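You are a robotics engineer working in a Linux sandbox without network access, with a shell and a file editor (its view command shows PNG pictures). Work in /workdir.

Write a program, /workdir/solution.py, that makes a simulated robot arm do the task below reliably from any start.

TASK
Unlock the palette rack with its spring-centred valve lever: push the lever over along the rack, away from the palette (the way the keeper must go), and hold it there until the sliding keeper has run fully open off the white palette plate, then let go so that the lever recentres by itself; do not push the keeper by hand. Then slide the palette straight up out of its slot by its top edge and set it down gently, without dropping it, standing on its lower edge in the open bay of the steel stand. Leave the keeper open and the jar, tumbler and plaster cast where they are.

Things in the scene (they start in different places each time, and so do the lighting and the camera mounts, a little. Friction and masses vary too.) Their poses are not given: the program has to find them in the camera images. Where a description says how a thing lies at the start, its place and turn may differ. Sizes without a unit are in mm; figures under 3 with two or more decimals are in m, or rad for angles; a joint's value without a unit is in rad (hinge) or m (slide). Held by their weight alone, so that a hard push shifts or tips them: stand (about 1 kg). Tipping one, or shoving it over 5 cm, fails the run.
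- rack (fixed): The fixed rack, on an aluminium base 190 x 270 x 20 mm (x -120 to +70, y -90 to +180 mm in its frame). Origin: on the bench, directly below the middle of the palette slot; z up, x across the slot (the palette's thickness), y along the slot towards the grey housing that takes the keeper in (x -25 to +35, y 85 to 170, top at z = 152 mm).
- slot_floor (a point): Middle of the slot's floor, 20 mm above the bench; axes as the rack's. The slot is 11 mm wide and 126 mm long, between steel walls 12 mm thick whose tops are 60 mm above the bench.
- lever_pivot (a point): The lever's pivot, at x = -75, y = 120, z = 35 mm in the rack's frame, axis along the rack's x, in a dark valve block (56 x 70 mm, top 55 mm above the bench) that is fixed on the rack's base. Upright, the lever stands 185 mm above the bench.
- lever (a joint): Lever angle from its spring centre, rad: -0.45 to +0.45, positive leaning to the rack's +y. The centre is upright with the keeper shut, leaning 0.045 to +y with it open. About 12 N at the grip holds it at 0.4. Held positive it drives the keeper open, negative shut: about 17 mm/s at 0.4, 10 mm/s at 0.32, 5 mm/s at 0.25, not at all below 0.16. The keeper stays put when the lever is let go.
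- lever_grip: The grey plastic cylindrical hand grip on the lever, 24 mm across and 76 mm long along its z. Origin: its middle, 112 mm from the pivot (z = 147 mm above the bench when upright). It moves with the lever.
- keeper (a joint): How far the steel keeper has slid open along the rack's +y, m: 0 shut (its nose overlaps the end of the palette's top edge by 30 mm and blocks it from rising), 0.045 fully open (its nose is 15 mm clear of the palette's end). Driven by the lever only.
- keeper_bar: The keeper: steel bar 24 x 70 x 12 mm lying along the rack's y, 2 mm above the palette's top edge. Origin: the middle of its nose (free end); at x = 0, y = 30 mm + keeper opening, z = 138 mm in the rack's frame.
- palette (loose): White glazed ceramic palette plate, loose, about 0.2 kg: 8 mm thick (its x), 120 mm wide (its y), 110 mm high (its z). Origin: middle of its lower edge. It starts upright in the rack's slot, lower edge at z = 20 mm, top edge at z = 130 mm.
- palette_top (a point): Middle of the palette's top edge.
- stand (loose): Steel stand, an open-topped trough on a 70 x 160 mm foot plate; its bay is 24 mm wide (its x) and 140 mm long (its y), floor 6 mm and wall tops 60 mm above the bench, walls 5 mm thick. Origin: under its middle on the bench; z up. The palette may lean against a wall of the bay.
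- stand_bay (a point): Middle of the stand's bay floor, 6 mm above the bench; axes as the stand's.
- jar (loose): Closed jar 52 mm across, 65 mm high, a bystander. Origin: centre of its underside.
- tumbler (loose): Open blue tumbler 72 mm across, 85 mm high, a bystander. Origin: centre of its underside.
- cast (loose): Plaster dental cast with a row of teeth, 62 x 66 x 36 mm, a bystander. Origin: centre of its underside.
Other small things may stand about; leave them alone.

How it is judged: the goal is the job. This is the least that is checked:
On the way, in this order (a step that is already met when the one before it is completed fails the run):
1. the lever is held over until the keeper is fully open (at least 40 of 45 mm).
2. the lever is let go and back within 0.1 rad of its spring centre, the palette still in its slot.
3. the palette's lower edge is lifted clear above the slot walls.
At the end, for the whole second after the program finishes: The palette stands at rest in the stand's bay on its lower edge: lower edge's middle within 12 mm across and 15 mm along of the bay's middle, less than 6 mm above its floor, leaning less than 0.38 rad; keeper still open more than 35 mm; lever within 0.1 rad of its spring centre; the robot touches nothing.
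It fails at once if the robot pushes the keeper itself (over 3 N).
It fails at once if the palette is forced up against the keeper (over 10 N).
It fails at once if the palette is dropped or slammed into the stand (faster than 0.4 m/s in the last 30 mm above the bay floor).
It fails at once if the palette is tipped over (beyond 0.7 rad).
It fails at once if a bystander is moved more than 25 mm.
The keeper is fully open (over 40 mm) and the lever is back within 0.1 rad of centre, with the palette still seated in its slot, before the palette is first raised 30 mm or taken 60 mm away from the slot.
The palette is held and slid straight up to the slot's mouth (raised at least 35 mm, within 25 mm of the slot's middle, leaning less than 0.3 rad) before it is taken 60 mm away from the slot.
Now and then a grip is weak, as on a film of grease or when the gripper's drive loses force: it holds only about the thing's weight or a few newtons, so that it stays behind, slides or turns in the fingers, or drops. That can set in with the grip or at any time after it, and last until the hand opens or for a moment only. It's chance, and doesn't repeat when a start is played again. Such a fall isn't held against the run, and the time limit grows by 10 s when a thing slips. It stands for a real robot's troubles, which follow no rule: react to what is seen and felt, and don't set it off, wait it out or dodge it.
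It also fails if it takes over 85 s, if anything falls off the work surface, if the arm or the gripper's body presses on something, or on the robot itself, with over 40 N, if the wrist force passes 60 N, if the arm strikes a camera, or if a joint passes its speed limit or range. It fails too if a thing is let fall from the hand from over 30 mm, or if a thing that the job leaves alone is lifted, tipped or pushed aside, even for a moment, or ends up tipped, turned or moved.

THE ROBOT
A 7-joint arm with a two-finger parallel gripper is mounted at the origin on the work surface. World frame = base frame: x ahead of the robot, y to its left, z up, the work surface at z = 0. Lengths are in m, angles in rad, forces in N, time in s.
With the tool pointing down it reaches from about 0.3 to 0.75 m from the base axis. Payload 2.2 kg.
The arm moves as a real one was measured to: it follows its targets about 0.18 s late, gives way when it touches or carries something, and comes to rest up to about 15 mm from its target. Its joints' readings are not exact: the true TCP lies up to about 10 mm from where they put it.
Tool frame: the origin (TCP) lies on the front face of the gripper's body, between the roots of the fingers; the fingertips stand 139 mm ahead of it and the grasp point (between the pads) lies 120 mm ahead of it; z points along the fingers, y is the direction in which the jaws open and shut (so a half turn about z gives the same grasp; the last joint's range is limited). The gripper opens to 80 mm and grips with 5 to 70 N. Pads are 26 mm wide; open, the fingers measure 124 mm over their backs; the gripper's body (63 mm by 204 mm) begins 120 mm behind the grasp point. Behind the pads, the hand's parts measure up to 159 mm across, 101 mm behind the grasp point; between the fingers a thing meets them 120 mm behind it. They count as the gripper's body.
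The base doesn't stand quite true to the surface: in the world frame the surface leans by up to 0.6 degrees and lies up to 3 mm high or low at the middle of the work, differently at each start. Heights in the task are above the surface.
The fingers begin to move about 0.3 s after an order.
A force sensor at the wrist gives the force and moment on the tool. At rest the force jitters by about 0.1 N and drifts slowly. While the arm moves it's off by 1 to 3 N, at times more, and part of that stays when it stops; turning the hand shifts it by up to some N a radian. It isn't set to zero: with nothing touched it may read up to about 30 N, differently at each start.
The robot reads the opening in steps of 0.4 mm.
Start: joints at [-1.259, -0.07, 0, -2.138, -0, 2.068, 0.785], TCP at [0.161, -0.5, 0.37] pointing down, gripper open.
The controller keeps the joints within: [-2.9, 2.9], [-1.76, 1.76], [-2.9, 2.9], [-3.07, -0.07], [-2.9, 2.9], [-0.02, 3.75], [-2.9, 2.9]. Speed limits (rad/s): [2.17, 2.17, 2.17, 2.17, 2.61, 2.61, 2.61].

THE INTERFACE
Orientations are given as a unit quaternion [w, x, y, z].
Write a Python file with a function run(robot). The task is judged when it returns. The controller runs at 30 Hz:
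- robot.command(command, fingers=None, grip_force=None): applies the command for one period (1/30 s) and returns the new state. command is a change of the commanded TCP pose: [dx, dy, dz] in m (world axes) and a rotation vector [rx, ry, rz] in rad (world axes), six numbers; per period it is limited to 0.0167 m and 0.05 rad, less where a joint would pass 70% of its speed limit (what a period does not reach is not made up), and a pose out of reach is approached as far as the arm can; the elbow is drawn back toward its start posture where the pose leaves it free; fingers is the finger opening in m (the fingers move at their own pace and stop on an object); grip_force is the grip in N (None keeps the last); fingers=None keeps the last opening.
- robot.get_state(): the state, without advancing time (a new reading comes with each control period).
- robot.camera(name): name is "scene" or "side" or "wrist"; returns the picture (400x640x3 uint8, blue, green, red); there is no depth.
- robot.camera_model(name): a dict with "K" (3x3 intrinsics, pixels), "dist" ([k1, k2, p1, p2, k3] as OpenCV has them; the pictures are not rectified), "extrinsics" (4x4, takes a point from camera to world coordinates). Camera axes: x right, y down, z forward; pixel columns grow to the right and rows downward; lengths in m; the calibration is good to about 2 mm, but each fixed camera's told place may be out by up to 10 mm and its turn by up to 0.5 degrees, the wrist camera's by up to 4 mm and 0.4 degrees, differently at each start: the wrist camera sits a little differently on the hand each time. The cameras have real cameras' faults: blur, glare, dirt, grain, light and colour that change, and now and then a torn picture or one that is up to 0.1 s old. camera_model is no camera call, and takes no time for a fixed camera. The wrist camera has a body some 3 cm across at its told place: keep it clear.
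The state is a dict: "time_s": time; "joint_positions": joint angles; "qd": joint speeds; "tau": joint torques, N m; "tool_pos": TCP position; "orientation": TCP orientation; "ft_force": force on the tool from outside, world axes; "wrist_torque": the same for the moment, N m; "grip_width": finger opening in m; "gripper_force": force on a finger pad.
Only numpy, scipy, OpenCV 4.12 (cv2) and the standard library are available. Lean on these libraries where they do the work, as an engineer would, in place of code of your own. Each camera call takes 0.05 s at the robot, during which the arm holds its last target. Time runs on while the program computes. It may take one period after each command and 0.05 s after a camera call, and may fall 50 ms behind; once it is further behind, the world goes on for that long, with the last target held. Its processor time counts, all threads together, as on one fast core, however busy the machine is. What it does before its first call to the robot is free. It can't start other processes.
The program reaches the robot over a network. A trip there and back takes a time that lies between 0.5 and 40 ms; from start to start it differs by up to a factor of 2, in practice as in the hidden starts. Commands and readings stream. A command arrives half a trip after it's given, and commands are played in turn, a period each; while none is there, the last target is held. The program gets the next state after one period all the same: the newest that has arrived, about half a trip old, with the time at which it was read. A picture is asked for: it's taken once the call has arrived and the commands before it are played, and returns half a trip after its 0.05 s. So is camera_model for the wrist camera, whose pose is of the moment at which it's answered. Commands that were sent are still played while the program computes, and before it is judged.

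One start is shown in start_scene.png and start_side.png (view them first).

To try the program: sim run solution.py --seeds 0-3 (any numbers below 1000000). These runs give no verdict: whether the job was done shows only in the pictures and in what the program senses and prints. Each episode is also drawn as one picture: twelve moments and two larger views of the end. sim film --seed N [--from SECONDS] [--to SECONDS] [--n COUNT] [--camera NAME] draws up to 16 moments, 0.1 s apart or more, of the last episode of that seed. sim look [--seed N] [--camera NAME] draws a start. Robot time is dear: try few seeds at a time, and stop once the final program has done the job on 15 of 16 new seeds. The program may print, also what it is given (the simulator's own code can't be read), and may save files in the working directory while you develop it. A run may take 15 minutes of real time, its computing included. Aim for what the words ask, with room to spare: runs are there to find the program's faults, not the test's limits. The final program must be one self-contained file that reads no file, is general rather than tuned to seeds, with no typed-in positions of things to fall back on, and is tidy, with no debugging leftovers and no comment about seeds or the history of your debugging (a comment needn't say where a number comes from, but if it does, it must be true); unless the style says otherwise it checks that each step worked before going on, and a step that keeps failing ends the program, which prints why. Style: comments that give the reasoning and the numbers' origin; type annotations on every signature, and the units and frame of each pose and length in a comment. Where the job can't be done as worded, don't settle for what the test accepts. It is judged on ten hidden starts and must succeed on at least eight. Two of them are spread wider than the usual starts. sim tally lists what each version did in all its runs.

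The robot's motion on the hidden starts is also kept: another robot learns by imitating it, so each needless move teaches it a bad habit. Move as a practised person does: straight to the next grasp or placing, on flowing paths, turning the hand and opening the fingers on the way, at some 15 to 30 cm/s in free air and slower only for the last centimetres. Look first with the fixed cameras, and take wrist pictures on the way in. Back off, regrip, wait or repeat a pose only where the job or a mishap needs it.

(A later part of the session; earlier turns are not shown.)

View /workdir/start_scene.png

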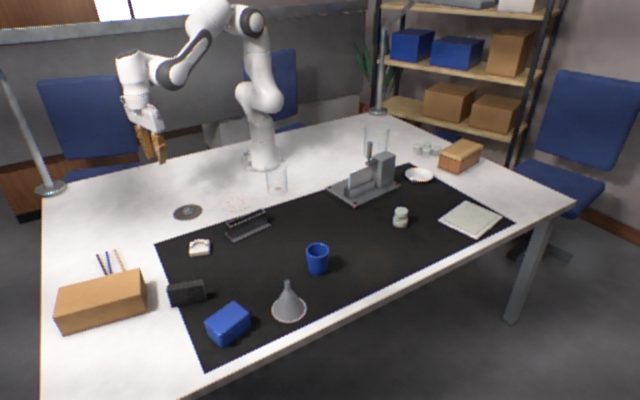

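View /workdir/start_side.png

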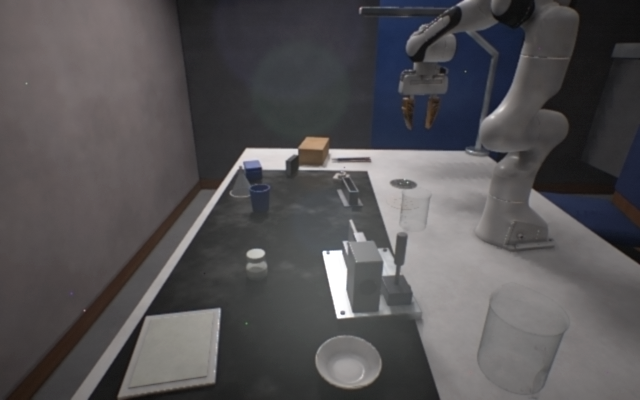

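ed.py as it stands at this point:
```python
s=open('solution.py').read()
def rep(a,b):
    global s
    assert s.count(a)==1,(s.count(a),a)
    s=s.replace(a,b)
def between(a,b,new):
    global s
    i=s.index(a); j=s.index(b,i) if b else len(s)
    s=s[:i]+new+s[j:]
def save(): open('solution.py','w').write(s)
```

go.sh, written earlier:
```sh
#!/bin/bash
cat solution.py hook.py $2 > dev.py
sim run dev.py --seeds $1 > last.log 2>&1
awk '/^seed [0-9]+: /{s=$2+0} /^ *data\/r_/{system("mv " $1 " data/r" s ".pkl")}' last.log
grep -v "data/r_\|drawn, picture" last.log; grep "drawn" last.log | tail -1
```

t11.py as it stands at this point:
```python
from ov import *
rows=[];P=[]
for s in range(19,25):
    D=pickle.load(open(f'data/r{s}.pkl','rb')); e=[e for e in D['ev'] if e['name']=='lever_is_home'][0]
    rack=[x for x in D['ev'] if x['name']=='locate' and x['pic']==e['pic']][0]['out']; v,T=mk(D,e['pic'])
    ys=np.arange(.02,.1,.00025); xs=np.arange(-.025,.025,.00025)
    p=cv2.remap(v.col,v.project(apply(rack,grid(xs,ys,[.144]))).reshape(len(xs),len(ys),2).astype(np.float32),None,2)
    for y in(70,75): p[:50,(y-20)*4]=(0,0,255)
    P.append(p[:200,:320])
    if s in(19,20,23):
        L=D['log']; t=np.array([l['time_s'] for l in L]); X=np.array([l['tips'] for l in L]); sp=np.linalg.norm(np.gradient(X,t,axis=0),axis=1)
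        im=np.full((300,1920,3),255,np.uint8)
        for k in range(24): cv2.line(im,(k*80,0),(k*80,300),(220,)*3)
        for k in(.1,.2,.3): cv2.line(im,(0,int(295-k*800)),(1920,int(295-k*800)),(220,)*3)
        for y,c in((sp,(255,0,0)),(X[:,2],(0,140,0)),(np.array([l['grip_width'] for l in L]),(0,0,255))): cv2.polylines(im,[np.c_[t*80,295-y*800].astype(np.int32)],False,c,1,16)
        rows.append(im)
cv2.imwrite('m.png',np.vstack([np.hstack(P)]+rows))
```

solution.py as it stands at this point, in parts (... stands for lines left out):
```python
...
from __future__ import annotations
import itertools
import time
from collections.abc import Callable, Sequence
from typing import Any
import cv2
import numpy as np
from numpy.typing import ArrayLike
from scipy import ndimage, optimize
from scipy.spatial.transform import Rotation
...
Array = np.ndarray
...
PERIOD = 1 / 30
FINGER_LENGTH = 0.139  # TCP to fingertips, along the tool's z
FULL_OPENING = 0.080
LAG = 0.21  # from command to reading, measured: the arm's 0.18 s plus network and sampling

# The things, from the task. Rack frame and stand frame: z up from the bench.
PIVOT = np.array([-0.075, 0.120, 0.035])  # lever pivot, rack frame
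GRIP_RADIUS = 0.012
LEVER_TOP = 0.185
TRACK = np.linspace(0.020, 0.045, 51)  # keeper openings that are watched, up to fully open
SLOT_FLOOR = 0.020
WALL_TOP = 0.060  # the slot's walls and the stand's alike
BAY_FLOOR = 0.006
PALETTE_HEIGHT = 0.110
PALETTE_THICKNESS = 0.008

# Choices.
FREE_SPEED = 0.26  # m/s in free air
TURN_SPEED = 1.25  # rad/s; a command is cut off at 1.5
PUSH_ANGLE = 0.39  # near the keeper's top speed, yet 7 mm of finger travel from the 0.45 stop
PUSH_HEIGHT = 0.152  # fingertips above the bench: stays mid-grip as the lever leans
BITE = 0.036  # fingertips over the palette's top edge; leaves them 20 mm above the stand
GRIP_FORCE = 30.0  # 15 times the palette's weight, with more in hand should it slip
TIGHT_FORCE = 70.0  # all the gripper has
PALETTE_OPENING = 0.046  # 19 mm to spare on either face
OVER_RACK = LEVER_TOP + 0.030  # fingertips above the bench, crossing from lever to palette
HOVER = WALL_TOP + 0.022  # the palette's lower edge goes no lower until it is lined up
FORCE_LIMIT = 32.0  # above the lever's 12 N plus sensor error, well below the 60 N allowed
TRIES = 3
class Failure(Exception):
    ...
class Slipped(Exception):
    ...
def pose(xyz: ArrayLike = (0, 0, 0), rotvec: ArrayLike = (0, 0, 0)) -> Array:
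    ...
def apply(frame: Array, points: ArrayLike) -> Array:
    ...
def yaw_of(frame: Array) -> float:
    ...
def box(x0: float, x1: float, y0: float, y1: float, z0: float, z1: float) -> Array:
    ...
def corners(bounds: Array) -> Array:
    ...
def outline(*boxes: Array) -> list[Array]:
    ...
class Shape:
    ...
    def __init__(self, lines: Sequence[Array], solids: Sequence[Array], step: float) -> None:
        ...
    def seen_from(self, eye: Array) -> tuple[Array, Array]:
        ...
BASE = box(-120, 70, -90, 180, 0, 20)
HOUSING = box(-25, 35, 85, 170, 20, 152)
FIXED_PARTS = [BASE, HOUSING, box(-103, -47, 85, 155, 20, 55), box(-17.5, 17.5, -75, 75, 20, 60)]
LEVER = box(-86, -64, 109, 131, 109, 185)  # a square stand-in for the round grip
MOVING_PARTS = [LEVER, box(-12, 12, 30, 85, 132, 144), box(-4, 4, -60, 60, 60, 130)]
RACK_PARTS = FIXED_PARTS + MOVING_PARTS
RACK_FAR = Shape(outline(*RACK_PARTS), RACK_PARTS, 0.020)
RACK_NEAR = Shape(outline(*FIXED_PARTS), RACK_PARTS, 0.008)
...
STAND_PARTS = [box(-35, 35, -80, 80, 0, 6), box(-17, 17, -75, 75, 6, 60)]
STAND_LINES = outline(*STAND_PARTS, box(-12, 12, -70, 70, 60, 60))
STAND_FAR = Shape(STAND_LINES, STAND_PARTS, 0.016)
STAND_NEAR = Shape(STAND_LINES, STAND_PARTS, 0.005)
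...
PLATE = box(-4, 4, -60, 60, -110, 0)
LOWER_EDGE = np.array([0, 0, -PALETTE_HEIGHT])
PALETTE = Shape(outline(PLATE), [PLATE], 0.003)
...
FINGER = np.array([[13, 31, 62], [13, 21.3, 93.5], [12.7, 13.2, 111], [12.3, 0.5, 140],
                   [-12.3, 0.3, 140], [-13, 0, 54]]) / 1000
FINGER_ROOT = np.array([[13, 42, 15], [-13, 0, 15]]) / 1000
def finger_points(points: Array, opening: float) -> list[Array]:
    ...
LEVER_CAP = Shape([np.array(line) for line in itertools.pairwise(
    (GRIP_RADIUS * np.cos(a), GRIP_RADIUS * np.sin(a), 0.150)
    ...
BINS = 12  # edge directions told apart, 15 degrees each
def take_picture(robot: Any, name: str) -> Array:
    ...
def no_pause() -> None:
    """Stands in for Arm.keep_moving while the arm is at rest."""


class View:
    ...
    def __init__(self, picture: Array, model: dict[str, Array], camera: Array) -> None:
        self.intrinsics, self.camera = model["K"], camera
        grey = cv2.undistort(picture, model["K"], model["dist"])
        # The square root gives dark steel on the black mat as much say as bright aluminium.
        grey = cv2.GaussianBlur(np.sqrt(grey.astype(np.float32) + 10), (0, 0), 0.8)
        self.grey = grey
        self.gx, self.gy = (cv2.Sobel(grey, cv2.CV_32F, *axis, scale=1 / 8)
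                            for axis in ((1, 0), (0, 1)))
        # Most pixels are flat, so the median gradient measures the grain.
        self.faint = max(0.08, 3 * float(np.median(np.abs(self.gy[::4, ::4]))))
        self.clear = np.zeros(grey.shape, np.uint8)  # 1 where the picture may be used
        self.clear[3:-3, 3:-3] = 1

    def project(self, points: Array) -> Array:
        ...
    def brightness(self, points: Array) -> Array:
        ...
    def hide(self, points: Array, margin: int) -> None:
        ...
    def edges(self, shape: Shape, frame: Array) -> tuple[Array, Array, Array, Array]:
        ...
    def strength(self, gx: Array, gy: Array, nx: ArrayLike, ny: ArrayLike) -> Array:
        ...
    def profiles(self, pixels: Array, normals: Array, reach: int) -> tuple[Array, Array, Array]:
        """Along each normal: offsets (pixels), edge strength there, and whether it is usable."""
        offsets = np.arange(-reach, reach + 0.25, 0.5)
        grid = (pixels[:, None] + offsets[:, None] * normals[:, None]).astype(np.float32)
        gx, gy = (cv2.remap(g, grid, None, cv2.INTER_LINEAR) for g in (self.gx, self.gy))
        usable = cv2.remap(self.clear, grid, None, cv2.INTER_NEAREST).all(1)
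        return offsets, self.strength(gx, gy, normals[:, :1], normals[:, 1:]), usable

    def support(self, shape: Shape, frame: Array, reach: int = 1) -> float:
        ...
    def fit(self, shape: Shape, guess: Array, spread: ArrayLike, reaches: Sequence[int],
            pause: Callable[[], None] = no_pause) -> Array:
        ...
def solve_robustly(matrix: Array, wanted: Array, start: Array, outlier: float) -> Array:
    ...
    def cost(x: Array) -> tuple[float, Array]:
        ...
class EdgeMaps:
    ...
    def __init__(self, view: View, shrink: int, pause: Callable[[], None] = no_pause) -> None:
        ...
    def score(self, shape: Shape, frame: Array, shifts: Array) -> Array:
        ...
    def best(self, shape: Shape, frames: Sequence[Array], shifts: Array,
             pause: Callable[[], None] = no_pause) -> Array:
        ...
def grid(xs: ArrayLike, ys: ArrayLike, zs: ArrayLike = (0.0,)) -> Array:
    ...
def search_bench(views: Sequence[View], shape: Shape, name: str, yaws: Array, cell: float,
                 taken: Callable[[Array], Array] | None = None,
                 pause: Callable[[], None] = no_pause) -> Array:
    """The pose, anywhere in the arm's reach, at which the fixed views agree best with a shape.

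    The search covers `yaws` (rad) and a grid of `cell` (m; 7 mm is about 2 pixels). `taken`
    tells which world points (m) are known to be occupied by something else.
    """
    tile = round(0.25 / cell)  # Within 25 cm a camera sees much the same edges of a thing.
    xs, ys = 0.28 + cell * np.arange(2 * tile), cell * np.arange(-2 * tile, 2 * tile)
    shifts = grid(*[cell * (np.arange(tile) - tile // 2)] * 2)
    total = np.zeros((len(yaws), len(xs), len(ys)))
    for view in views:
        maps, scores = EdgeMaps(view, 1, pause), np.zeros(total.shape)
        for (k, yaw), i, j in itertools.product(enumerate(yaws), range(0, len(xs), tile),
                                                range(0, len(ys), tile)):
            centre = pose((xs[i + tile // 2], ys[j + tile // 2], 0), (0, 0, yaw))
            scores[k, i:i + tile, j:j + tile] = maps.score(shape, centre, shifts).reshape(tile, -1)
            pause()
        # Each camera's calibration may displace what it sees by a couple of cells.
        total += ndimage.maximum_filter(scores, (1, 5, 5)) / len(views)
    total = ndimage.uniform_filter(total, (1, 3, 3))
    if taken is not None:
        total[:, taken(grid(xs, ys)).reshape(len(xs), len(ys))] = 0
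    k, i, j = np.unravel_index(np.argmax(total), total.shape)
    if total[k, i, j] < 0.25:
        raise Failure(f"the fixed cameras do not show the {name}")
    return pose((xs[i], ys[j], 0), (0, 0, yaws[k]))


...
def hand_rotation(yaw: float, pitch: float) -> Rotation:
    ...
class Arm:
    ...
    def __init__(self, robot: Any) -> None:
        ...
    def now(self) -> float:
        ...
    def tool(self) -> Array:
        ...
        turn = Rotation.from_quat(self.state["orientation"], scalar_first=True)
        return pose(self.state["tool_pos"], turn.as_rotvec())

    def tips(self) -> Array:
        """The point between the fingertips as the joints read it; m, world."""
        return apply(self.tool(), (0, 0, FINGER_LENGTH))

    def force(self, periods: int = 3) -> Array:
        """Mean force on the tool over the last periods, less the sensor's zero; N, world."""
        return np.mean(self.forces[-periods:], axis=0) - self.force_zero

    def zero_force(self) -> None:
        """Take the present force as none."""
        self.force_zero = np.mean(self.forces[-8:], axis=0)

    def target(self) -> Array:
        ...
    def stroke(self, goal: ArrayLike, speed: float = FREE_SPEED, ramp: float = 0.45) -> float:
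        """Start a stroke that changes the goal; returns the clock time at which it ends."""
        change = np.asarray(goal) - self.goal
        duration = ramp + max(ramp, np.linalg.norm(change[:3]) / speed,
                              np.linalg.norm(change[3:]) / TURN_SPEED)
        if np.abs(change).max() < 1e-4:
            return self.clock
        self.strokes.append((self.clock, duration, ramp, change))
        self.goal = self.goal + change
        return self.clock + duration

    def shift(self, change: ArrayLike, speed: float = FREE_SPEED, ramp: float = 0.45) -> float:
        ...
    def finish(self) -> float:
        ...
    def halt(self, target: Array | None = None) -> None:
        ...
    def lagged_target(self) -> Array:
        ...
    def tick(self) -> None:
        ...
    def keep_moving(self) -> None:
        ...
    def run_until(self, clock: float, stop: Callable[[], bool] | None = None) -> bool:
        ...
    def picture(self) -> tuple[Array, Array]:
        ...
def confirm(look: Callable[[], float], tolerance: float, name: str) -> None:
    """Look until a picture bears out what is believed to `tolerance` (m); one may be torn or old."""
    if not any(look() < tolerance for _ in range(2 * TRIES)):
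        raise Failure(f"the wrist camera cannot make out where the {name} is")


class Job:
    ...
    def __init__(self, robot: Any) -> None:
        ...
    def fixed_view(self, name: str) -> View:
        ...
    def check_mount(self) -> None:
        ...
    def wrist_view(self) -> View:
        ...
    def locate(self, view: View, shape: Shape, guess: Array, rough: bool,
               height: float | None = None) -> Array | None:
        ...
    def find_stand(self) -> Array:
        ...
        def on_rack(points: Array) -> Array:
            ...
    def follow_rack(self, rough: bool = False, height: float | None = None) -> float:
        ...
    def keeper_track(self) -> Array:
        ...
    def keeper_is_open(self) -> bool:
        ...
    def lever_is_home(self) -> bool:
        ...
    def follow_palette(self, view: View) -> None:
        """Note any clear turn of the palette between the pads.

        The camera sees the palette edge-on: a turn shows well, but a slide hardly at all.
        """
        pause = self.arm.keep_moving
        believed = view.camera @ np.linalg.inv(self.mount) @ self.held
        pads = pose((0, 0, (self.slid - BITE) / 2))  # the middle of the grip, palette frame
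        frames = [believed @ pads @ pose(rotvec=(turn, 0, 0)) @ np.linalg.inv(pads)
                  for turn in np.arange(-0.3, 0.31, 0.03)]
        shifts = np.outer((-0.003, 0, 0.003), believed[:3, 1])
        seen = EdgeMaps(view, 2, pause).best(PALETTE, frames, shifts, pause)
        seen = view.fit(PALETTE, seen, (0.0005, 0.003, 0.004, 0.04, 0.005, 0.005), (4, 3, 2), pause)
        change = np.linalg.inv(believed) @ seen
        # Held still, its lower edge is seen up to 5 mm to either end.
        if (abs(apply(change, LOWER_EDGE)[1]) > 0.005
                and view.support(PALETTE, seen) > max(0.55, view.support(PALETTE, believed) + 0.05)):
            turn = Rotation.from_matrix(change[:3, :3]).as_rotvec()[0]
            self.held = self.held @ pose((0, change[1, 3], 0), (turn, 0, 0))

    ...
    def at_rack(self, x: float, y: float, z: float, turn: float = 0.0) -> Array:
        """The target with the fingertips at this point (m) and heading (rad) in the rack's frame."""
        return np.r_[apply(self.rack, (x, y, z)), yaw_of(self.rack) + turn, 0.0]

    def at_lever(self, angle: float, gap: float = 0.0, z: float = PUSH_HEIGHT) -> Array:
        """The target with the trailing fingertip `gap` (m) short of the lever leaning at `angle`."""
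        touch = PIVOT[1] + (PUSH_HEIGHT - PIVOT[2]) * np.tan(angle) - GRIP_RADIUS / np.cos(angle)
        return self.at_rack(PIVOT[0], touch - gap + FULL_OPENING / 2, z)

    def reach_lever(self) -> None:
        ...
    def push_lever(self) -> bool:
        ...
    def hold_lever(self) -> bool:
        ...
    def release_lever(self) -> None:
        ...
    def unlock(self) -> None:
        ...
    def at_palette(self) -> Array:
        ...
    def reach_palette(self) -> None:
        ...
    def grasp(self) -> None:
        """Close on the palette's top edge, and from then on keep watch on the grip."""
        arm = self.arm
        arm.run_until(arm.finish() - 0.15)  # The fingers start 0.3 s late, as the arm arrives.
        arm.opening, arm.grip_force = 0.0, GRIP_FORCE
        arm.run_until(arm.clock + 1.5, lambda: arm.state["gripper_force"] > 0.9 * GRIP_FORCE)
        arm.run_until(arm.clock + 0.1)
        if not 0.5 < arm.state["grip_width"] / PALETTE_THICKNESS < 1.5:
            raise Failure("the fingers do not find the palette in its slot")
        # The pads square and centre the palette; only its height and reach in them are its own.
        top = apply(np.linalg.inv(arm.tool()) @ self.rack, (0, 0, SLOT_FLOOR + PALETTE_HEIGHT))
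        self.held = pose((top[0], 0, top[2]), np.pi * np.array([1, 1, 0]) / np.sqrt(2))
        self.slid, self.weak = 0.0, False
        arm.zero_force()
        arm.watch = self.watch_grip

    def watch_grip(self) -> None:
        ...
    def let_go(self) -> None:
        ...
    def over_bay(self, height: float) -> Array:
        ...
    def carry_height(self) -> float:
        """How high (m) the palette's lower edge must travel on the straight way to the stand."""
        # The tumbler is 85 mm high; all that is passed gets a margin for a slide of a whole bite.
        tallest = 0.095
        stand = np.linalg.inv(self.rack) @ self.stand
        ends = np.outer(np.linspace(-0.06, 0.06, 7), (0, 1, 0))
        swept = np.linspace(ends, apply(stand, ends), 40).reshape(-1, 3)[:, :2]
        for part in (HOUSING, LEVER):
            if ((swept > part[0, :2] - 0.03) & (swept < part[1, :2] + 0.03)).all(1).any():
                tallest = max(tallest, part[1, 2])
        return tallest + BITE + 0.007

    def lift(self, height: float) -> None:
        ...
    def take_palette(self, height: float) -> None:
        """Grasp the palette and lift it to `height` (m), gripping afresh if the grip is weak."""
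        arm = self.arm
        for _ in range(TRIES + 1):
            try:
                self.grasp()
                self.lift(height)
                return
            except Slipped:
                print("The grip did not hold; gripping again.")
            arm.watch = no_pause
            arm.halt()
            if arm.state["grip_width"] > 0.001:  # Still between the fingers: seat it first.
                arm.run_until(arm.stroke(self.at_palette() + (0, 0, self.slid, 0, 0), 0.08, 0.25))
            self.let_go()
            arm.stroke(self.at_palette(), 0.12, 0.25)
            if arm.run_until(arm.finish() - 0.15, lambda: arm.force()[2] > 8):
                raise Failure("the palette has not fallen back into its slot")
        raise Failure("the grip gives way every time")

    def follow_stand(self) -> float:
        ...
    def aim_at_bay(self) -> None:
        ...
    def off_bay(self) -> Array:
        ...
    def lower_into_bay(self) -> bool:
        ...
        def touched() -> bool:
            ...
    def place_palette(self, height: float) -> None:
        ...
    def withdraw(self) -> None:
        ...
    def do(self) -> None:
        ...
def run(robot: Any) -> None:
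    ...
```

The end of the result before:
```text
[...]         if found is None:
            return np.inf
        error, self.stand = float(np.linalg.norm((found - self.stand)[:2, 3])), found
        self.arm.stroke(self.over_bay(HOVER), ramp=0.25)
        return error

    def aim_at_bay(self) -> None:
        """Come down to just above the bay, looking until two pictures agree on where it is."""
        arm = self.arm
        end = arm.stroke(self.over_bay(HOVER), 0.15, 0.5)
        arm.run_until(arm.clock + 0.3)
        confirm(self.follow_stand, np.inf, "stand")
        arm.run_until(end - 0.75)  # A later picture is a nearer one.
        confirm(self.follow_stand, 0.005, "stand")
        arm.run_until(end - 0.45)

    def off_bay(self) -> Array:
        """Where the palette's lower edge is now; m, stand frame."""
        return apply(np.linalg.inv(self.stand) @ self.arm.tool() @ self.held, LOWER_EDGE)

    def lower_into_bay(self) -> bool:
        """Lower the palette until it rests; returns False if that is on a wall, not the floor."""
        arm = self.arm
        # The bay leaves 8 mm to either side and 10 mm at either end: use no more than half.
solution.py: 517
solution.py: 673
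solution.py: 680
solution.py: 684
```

```bash
cd /workdir; python3 - <<'E'
from ed import *
import ed
rep("""lambda: arm.state["gripper_force"] > 0.9 * GRIP_FORCE)""","""lambda: arm.state["grip_width"] < PALETTE_THICKNESS)""")
rep("""                arm.run_until(arm.stroke(self.at_palette() + (0, 0, self.slid, 0, 0), 0.08, 0.25))
""","""                end = arm.stroke(self.at_palette() + (0, 0, self.slid, 0, 0), 0.08, 0.25)
                arm.run_until(end, lambda: arm.force()[2] > 6)
                arm.halt()
""")
rep('''    def force(self, periods: int = 3) -> Array:
        """Mean force on the tool over the last periods, less the sensor's zero; N, world."""
        return np.mean(self.forces[-periods:], axis=0)''','''    def force(self) -> Array:
        """Mean force on the tool over the last 0.1 s, less the sensor's zero; N, world."""
        return np.mean(self.forces[-3:], axis=0)''')
rep('''    """Stands in for Arm.keep_moving while the arm is at rest."""''','''    """Stands in for a callback that is not needed, such as Arm.keep_moving at rest."""''')
ed.s=ed.s.replace("no_pause","nothing")
t="TRACK = np.linspace(0.020, 0.045, 51)  # keeper openings that are watched, up to fully open\n"
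rep(t,""); rep("BITE = 0.036",t+"BITE = 0.036")
rep("""    xs, ys = 0.28 + cell""","""    # World x from 0.28 to 0.78 and y within 0.5 take in the arm's reach of 0.3 to 0.75 ahead.
    xs, ys = 0.28 + cell""")
rep("""    if total[k, i, j] < 0.25:""","""    if total[k, i, j] < 0.25:  # True matches were measured at 0.38 to 0.51.""")
rep("        grid = (pixels","        spots = (pixels"); rep("cv2.remap(g, grid,","cv2.remap(g, spots,"); rep("cv2.remap(self.clear, grid,","cv2.remap(self.clear, spots,")
rep("""        grey = cv2.GaussianBlur(np.sqrt(grey.astype(np.float32) + 10), (0, 0), 0.8)
        self.grey = grey
        self.gx, self.gy = (cv2.Sobel(grey,""","""        self.grey = cv2.GaussianBlur(np.sqrt(grey.astype(np.float32) + 10), (0, 0), 0.8)
        self.gx, self.gy = (cv2.Sobel(self.grey,""")
rep("""        duration = ramp + max(ramp, np.linalg.norm(change[:3]) / speed,
                              np.linalg.norm(change[3:]) / TURN_SPEED)
        if np.abs(change).max() < 1e-4:
            return self.clock
""","""        if np.abs(change).max() < 1e-4:
            return self.clock
        duration = ramp + max(ramp, np.linalg.norm(change[:3]) / speed,
                              np.linalg.norm(change[3:]) / TURN_SPEED)
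""")
rep('''        """Start a stroke that changes the goal; returns the clock time at which it ends."""''','''        """Start a stroke to the target `goal`; returns the clock time at which it ends.

        It takes `ramp` (s) to reach `speed` (m/s) and as long to stop. Starting the next stroke
        within that last ramp rounds the corner between the two.
        """''')
rep('''"""Look until a picture bears out what is believed to `tolerance` (m); one may be torn or old."""''','''"""Look until a picture agrees with the last to `tolerance` (m): any may be torn or stale."""''')
rep("""        if (abs(apply(change, LOWER_EDGE)[1]) > 0.005
                and view.support(PALETTE, seen) > max(0.55, view.support(PALETTE, believed) + 0.05)):
""","""        clearer = view.support(PALETTE, seen) > max(0.55, view.support(PALETTE, believed) + 0.05)
        if clearer and abs(apply(change, LOWER_EDGE)[1]) > 0.005:
""")
rep('''"""The target with the fingertips at this point (m) and heading (rad) in the rack's frame."""''','''"""The target for this fingertip point (m) and heading (rad), both in the rack's frame."""''')
rep('''"""The target with the trailing fingertip `gap` (m) short of the lever leaning at `angle`."""''','''"""The target `z` (m) high with one fingertip `gap` (m) short of the lever at `angle`."""''')
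rep("""        # The tumbler is 85 mm high; all that is passed gets a margin for a slide of a whole bite.
        tallest = 0.095
""","""        tallest = 0.095  # The tallest bystander, the tumbler, is 85 mm high.
""")
rep("        return tallest + BITE + 0.007","        return tallest + BITE + 0.007  # It clears even after sliding by a whole bite.")
save()
E
awk 'length>100{print FILENAME": "FNR}' solution.py
cat > inj3.py <<'E'

_aim=Job.aim_at_bay; _hold=Job.hold_lever; _S=dict(a=0,h=0)
def _a(self):
    _aim(self); _S['a']+=1
    if _S['a']==1:
        self.stand=self.stand@pose((0.013,0,0)); self.arm.run_until(self.arm.stroke(self.over_bay(HOVER)))
def _h(self):
    _S['h']+=1
    if _S['h']==1:
        self.shut_track=self.keeper_track(); self.stand=self.find_stand(); return False
    return _hold(self)
Job.aim_at_bay=_a; Job.hold_lever=_h
E
./go.sh 25 inj3.py; ./go.sh 26-28; sed -i 's/range(19,25)/range(26,29)/; s/in(19,20,23)/in(26,27,28)/; s/np.hstack(P)/np.hstack(P+P)/' t11.py; python3 t11.py; sed -n '/^    def lagged_target/,/^    def follow_rack/p;/^    def lower_into_bay/,$p' solution.py
```

View /workdir/m.png

```text
seed 25: ran (30.56 s, 0.99 s of it while the program computed)
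  peaks (forces smoothed over 0.04 s; joint_speed as a share of its limit): {'wrist_N': 16.35, 'joint_speed': 0.6}
  printed:
    The keeper was not seen to open; working the lever again.
    The palette met the stand's rim; aiming again.
    The palette stands in the bay.
       minforce [(6.6, 30)]
    END t=29.2 locates 11 miss 0
1 run
seed 25 drawn, picture: /workdir/pics/film_49_25.png
seed 26: ran (22.53 s, 0.61 s of it while the program computed)
  peaks (forces smoothed over 0.04 s; joint_speed as a share of its limit): {'wrist_N': 9.98, 'joint_speed': 0.59}
  printed:
    The palette stands in the bay.
       minforce [(6.6, 30)]
    END t=21.2 locates 7 miss 0
seed 27: ran (22.77 s, 0.75 s of it while the program computed)
  peaks (forces smoothed over 0.04 s; joint_speed as a share of its limit): {'wrist_N': 9.03, 'joint_speed': 0.59}
  printed:
    The palette stands in the bay.
       minforce [(6.6, 30)]
    END t=21.5 locates 8 miss 0
seed 28: ran (22.42 s, 0.58 s of it while the program computed)
  peaks (forces smoothed over 0.04 s; joint_speed as a share of its limit): {'wrist_N': 10.38, 'joint_speed': 0.59}
  printed:
    The palette stands in the bay.
       minforce [(6.6, 30)]
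    END t=21.1 locates 7 miss 0
3 run
seed 28 drawn, picture: /workdir/pics/film_52_28.png
    def lagged_target(self) -> Array:
        """The target that the arm should have reached by the newest reading."""
        recent = np.array(self.targets[-20:])
        return np.array([np.interp(self.now() - LAG, self.times[-20:], axis) for axis in recent.T])

    def tick(self) -> None:
        """Play one period."""
        # The arm is soft and sticks up to 15 mm off its target. Feed the error back, with gains
        # that leave the measured response (0.1 s delay, 10 rad/s) a gain margin of about 2.5.
        due = self.lagged_target()
        twist = hand_rotation(*due[3:]) * Rotation.from_matrix(self.tool()[:3, :3]).inv()
        error = np.r_[due[:3] - self.tips(), twist.as_rotvec()]
        self.trim += 3.0 * PERIOD * np.r_[self.trim_along @ error[:3], error[3:]]
        self.trim = np.clip(self.trim, *np.outer((-1, 1), [0.05] * 3 + [0.15] * 3))
        offset = self.trim + 0.35 * error
        self.clock += PERIOD
        target = self.target()
        turn = Rotation.from_rotvec(offset[3:]) * hand_rotation(*target[3:])
        place = target[:3] + offset[:3] - turn.apply((0, 0, FINGER_LENGTH))
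        step = np.array([place - self.sent[:3, 3],
                         (turn * Rotation.from_matrix(self.sent[:3, :3]).inv()).as_rotvec()])
        # Keep within the controller's limits, so that `sent` stays true.
        step /= np.maximum(1, np.linalg.norm(step, axis=1) / (0.0165, 0.049))[:, None]
        self.sent[:3, :3] = Rotation.from_rotvec(step[1]).as_matrix() @ self.sent[:3, :3]
        self.sent[:3, 3] += step[0]
        self.times.append(self.now())
        self.targets.append(target)
        self.state = self.robot.command(step.ravel(), self.opening, self.grip_force)
        self.busy_since = time.process_time()
        self.forces.append(np.array(self.state["ft_force"]))
        self.heights.append(self.tips()[2])
        if np.linalg.norm(self.force()) > FORCE_LIMIT:
            raise Failure("the hand ran into something")
        self.watch()

    def keep_moving(self) -> None:
        """Called from long computations: plays a period before the arm runs out of commands."""
        if time.process_time() - self.busy_since > 0.7 * PERIOD:
            self.tick()

    def run_until(self, clock: float, stop: Callable[[], bool] | None = None) -> bool:
        """Play up to this clock time; returns whether `stop` ended it early."""
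        while self.clock < clock:
            self.tick()
            if stop is not None and stop():
                return True
        return False

    def picture(self) -> tuple[Array, Array]:
        """A wrist picture, and the TCP's pose when it was taken."""
        asked, before = self.now(), self.tool()
        picture = take_picture(self.robot, "wrist")
        self.state = self.robot.get_state()
        self.times.append(self.now() - PERIOD)  # The target was held meanwhile.
        self.targets.append(self.targets[-1])
        # The picture dates from the start of the call's 0.05 s: interpolate the pose for then.
        share = 1 - 0.05 / max(self.now() - asked, 0.05)
        moved = np.linalg.inv(before) @ self.tool()
        turn = Rotation.from_matrix(moved[:3, :3]).as_rotvec()
        self.tick()
        return picture, before @ pose(share * moved[:3, 3], share * turn)


# ---------------------------------------------------------------------------- the job


def confirm(look: Callable[[], float], tolerance: float, name: str) -> None:
    """Look until a picture agrees with the last to `tolerance` (m): any may be torn or stale."""
    if not any(look() < tolerance for _ in range(2 * TRIES)):
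        raise Failure(f"the wrist camera cannot make out where the {name} is")


class Job:
    """The steps of the task, and what is known of the scene so far."""

    def __init__(self, robot: Any) -> None:
        self.robot, self.arm = robot, Arm(robot)
        self.lens = robot.camera_model("wrist")
        self.mount = np.linalg.inv(self.arm.tool()) @ self.lens["extrinsics"]  # camera, tool frame
        self.check_mount()
        self.fixed_views = [self.fixed_view(name) for name in ("scene", "side")]
        # Beyond 72 degrees the last joint could not serve both the lever and the palette.
        self.rough_rack = search_bench(self.fixed_views, RACK_FAR, "rack",
                                       np.radians(np.arange(-72, 73, 8)), 0.0105)
        self.rack = self.rough_rack  # poses, in the world as the arm reads it
        self.stand: Array | None = None
        self.shut_track: Array | None = None  # keeper_track before the keeper has got that far
        self.held = np.eye(4)  # the palette's pose in the tool frame, once it is grasped
        self.slid = 0.0  # how far it has slid down the pads since; included in `held`
        self.weak = False  # whether the present grip has shown signs of giving way

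    # ------------------------------------------------------------------------ looking

    def fixed_view(self, name: str) -> View:
        """The median of three pictures, which thins the grain and outvotes a torn one."""
        picture = np.median([take_picture(self.robot, name) for _ in range(3)], axis=0)
        model = self.robot.camera_model(name)
        return View(picture, model, model["extrinsics"])

    def check_mount(self) -> None:
        """Correct the wrist camera's told place, up to 4 mm out, by where it sees the fingers.

        If they cannot be made out the told place stands: it leaves less to spare, but will do.
        """
        fingers = Shape([np.array(line) for finger in finger_points(FINGER, FULL_OPENING)
                         for line in itertools.pairwise(finger)], [], 0.002)
        shifts = grid(*[np.linspace(-0.005, 0.005, 11)] * 3)
        for _ in range(TRIES):
            view = View(take_picture(self.robot, "wrist"), self.lens, self.mount)
            seen = EdgeMaps(view, 2).best(fingers, [np.eye(4)], shifts)
            seen = view.fit(fingers, seen, [0.003] * 6, (6, 4, 3))
            if view.support(fingers, seen) > 0.6:
                self.mount = np.linalg.inv(seen) @ self.mount
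                return

    def wrist_view(self) -> View:
        """A wrist picture with the fingers blanked out."""
        picture, tool = self.arm.picture()
        view = View(picture, self.lens, tool @ self.mount)
        for finger in finger_points(np.vstack([FINGER, FINGER_ROOT]), self.arm.state["grip_width"]):
            view.hide(apply(tool, finger), 8)
        return view

    def locate(self, view: View, shape: Shape, guess: Array, rough: bool,
               height: float | None = None) -> Array | None:
        """The pose of a thing on the bench from a wrist view, or None if it does not match.

        A `rough` guess gets a search wide enough for the fixed cameras' errors. `height` is the
        bench's (m, world), if known; the arm's and the bench's errors put it within 13 mm of 0.
        """
        pause = self.arm.keep_moving
        span, turns = (0.045, np.arange(-4, 5) * 0.045) if rough else (0.015, (-0.025, 0, 0.025))
        across = np.arange(-span, span + 1e-6, 0.003)
        heights, doubt = ((-0.008, 0, 0.008), 0.008) if height is None else ((height,), 0.003)
        frames = [pose((*guess[:2, 3], 0), (0, 0, yaw_of(guess) + turn)) for turn in turns]
        start = EdgeMaps(view, 2, pause).best(shape, frames, grid(across, across, heights), pause)
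        # Tilt is only the bench's 0.6 degrees and the joints' reading error.
        found = view.fit(shape, start, (0.01, 0.01, doubt, 0.008, 0.008, 0.05), (6, 4, 3, 2), pause)
        return found if view.support(shape, found) > 0.4 else None

    def find_stand(self) -> Array:
        """The stand's rough pose, from the pictures taken at the start."""
        for view, part in itertools.product(self.fixed_views, RACK_PARTS):
            view.hide(apply(self.rough_rack, corners(part)), 3)

        def on_rack(points: Array) -> Array:
            local = apply(np.linalg.inv(self.rough_rack), points)[:, :2]
            return ((local > BASE[0, :2] - 0.02) & (local < BASE[1, :2] + 0.02)).all(1)

        # The stand looks the same after a half turn; these yaws keep the hand near its grasp's.
        yaws = np.radians(np.arange(-90, 90, 7.5))
        stand = search_bench(self.fixed_views, STAND_FAR, "stand", yaws, 0.007, on_rack,
                             self.arm.keep_moving)
        # The fixed cameras misplace the stand much as they misplaced the rack.
        return pose(self.rack[:3, 3] - self.rough_rack[:3, 3]) @ stand

    def follow_rack(self, rough: bool = False, height: float | None = None) -> float:
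    def lower_into_bay(self) -> bool:
        """Lower the palette until it rests; returns False if that is on a wall, not the floor."""
        arm = self.arm
        # The bay leaves 8 mm to either side and 10 mm at either end: use no more than half.
        if not arm.run_until(arm.clock + 3,
                             lambda: (np.abs(self.off_bay()[:2]) < (0.004, 0.005)).all()):
            raise Failure("the arm cannot line the palette up with the bay")
        arm.zero_force()

        def touched() -> bool:
            # The sensor errs by 3 N in motion, so a light touch counts only if the arm has stalled.
            stalled = arm.heights[-5] - arm.heights[-1] < 0.001
            return arm.force()[2] > (3.5 if stalled else 7.0)

        end = arm.stroke(self.over_bay(BAY_FLOOR + 0.010), 0.09, 0.4)
        landed = arm.run_until(end - 0.4, touched)
        if not landed:
            # Feel for the floor, until the fingertips are 6 mm over the walls. A weak grip lets
            # the palette ride up unfelt, but by then it is 10 mm or more past due on the floor.
            depth = min(arm.goal[2] - self.stand[2, 3] - WALL_TOP - 0.006, 0.030)
            arm.run_until(arm.shift((0, 0, -depth), 0.03, 0.4) + 2 * LAG, touched)
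        arm.halt(np.r_[arm.goal[:2], arm.tips()[2], arm.goal[3:]])
        arm.trim_along = np.zeros((3, 3))
        # The walls are 54 mm above the floor; an unseen slide cannot be more than the bite.
        return self.off_bay()[2] < BAY_FLOOR + BITE + 0.005

    def place_palette(self, height: float) -> None:
        """Carry the palette over at `height` (m above the bench) and stand it in the bay."""
        arm = self.arm
        arm.run_until(arm.stroke(self.over_bay(height), ramp=0.6) - 0.6)
        for _ in range(TRIES):
            self.aim_at_bay()
            if self.lower_into_bay():
                return
            print("The palette met the stand's rim; aiming again.")
            arm.trim_along, self.weak = np.eye(3), True  # It may have turned unnoticed.
        raise Failure("the palette does not go into the bay")

    def withdraw(self) -> None:
        """Let go, rise clear of the palette, and look that it stands in the bay."""
        arm = self.arm
        self.let_go()
        arm.trim_along = np.eye(3)
        arm.run_until(arm.shift((0, 0, 0.080), 0.2, 0.5) + LAG)
        # The scene camera must show something new above the stand: the palette's top edge at
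        # least, as its face may be as dark as the mat. The rows allow for the calibration.
        before, after = self.fixed_views[0], self.fixed_view("scene")
        along, up = np.linspace(-0.05, 0.05, 15), np.arange(0.05, 0.14, 0.003)
        points = apply(self.stand, grid([0], along, up))
        exposure = np.median(before.grey / after.grey)
        change = exposure * after.brightness(points) - before.brightness(points)
        # From row to row, the arm's shadow was measured to make up to 1.7, the palette 2.4 or more.
        if np.ptp(np.median(change.reshape(len(along), -1), axis=0)) < 2.0:
            raise Failure("the palette is not seen standing in the bay")
        print("The palette stands in the bay.")

    def do(self) -> None:
        """The whole task."""
        self.unlock()
        self.reach_palette()
        height = self.carry_height()
        self.take_palette(height)
        try:
            self.place_palette(height)
        except Slipped:
            print("The palette fell from the fingers on the way.")
            self.arm.watch = nothing
            self.arm.halt()
        self.withdraw()


def run(robot: Any) -> None:
    """Do the task, or stop and print why not."""
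    try:
        Job(robot).do()
    except Failure as failure:
        print(f"Stopped: {failure}.")
```

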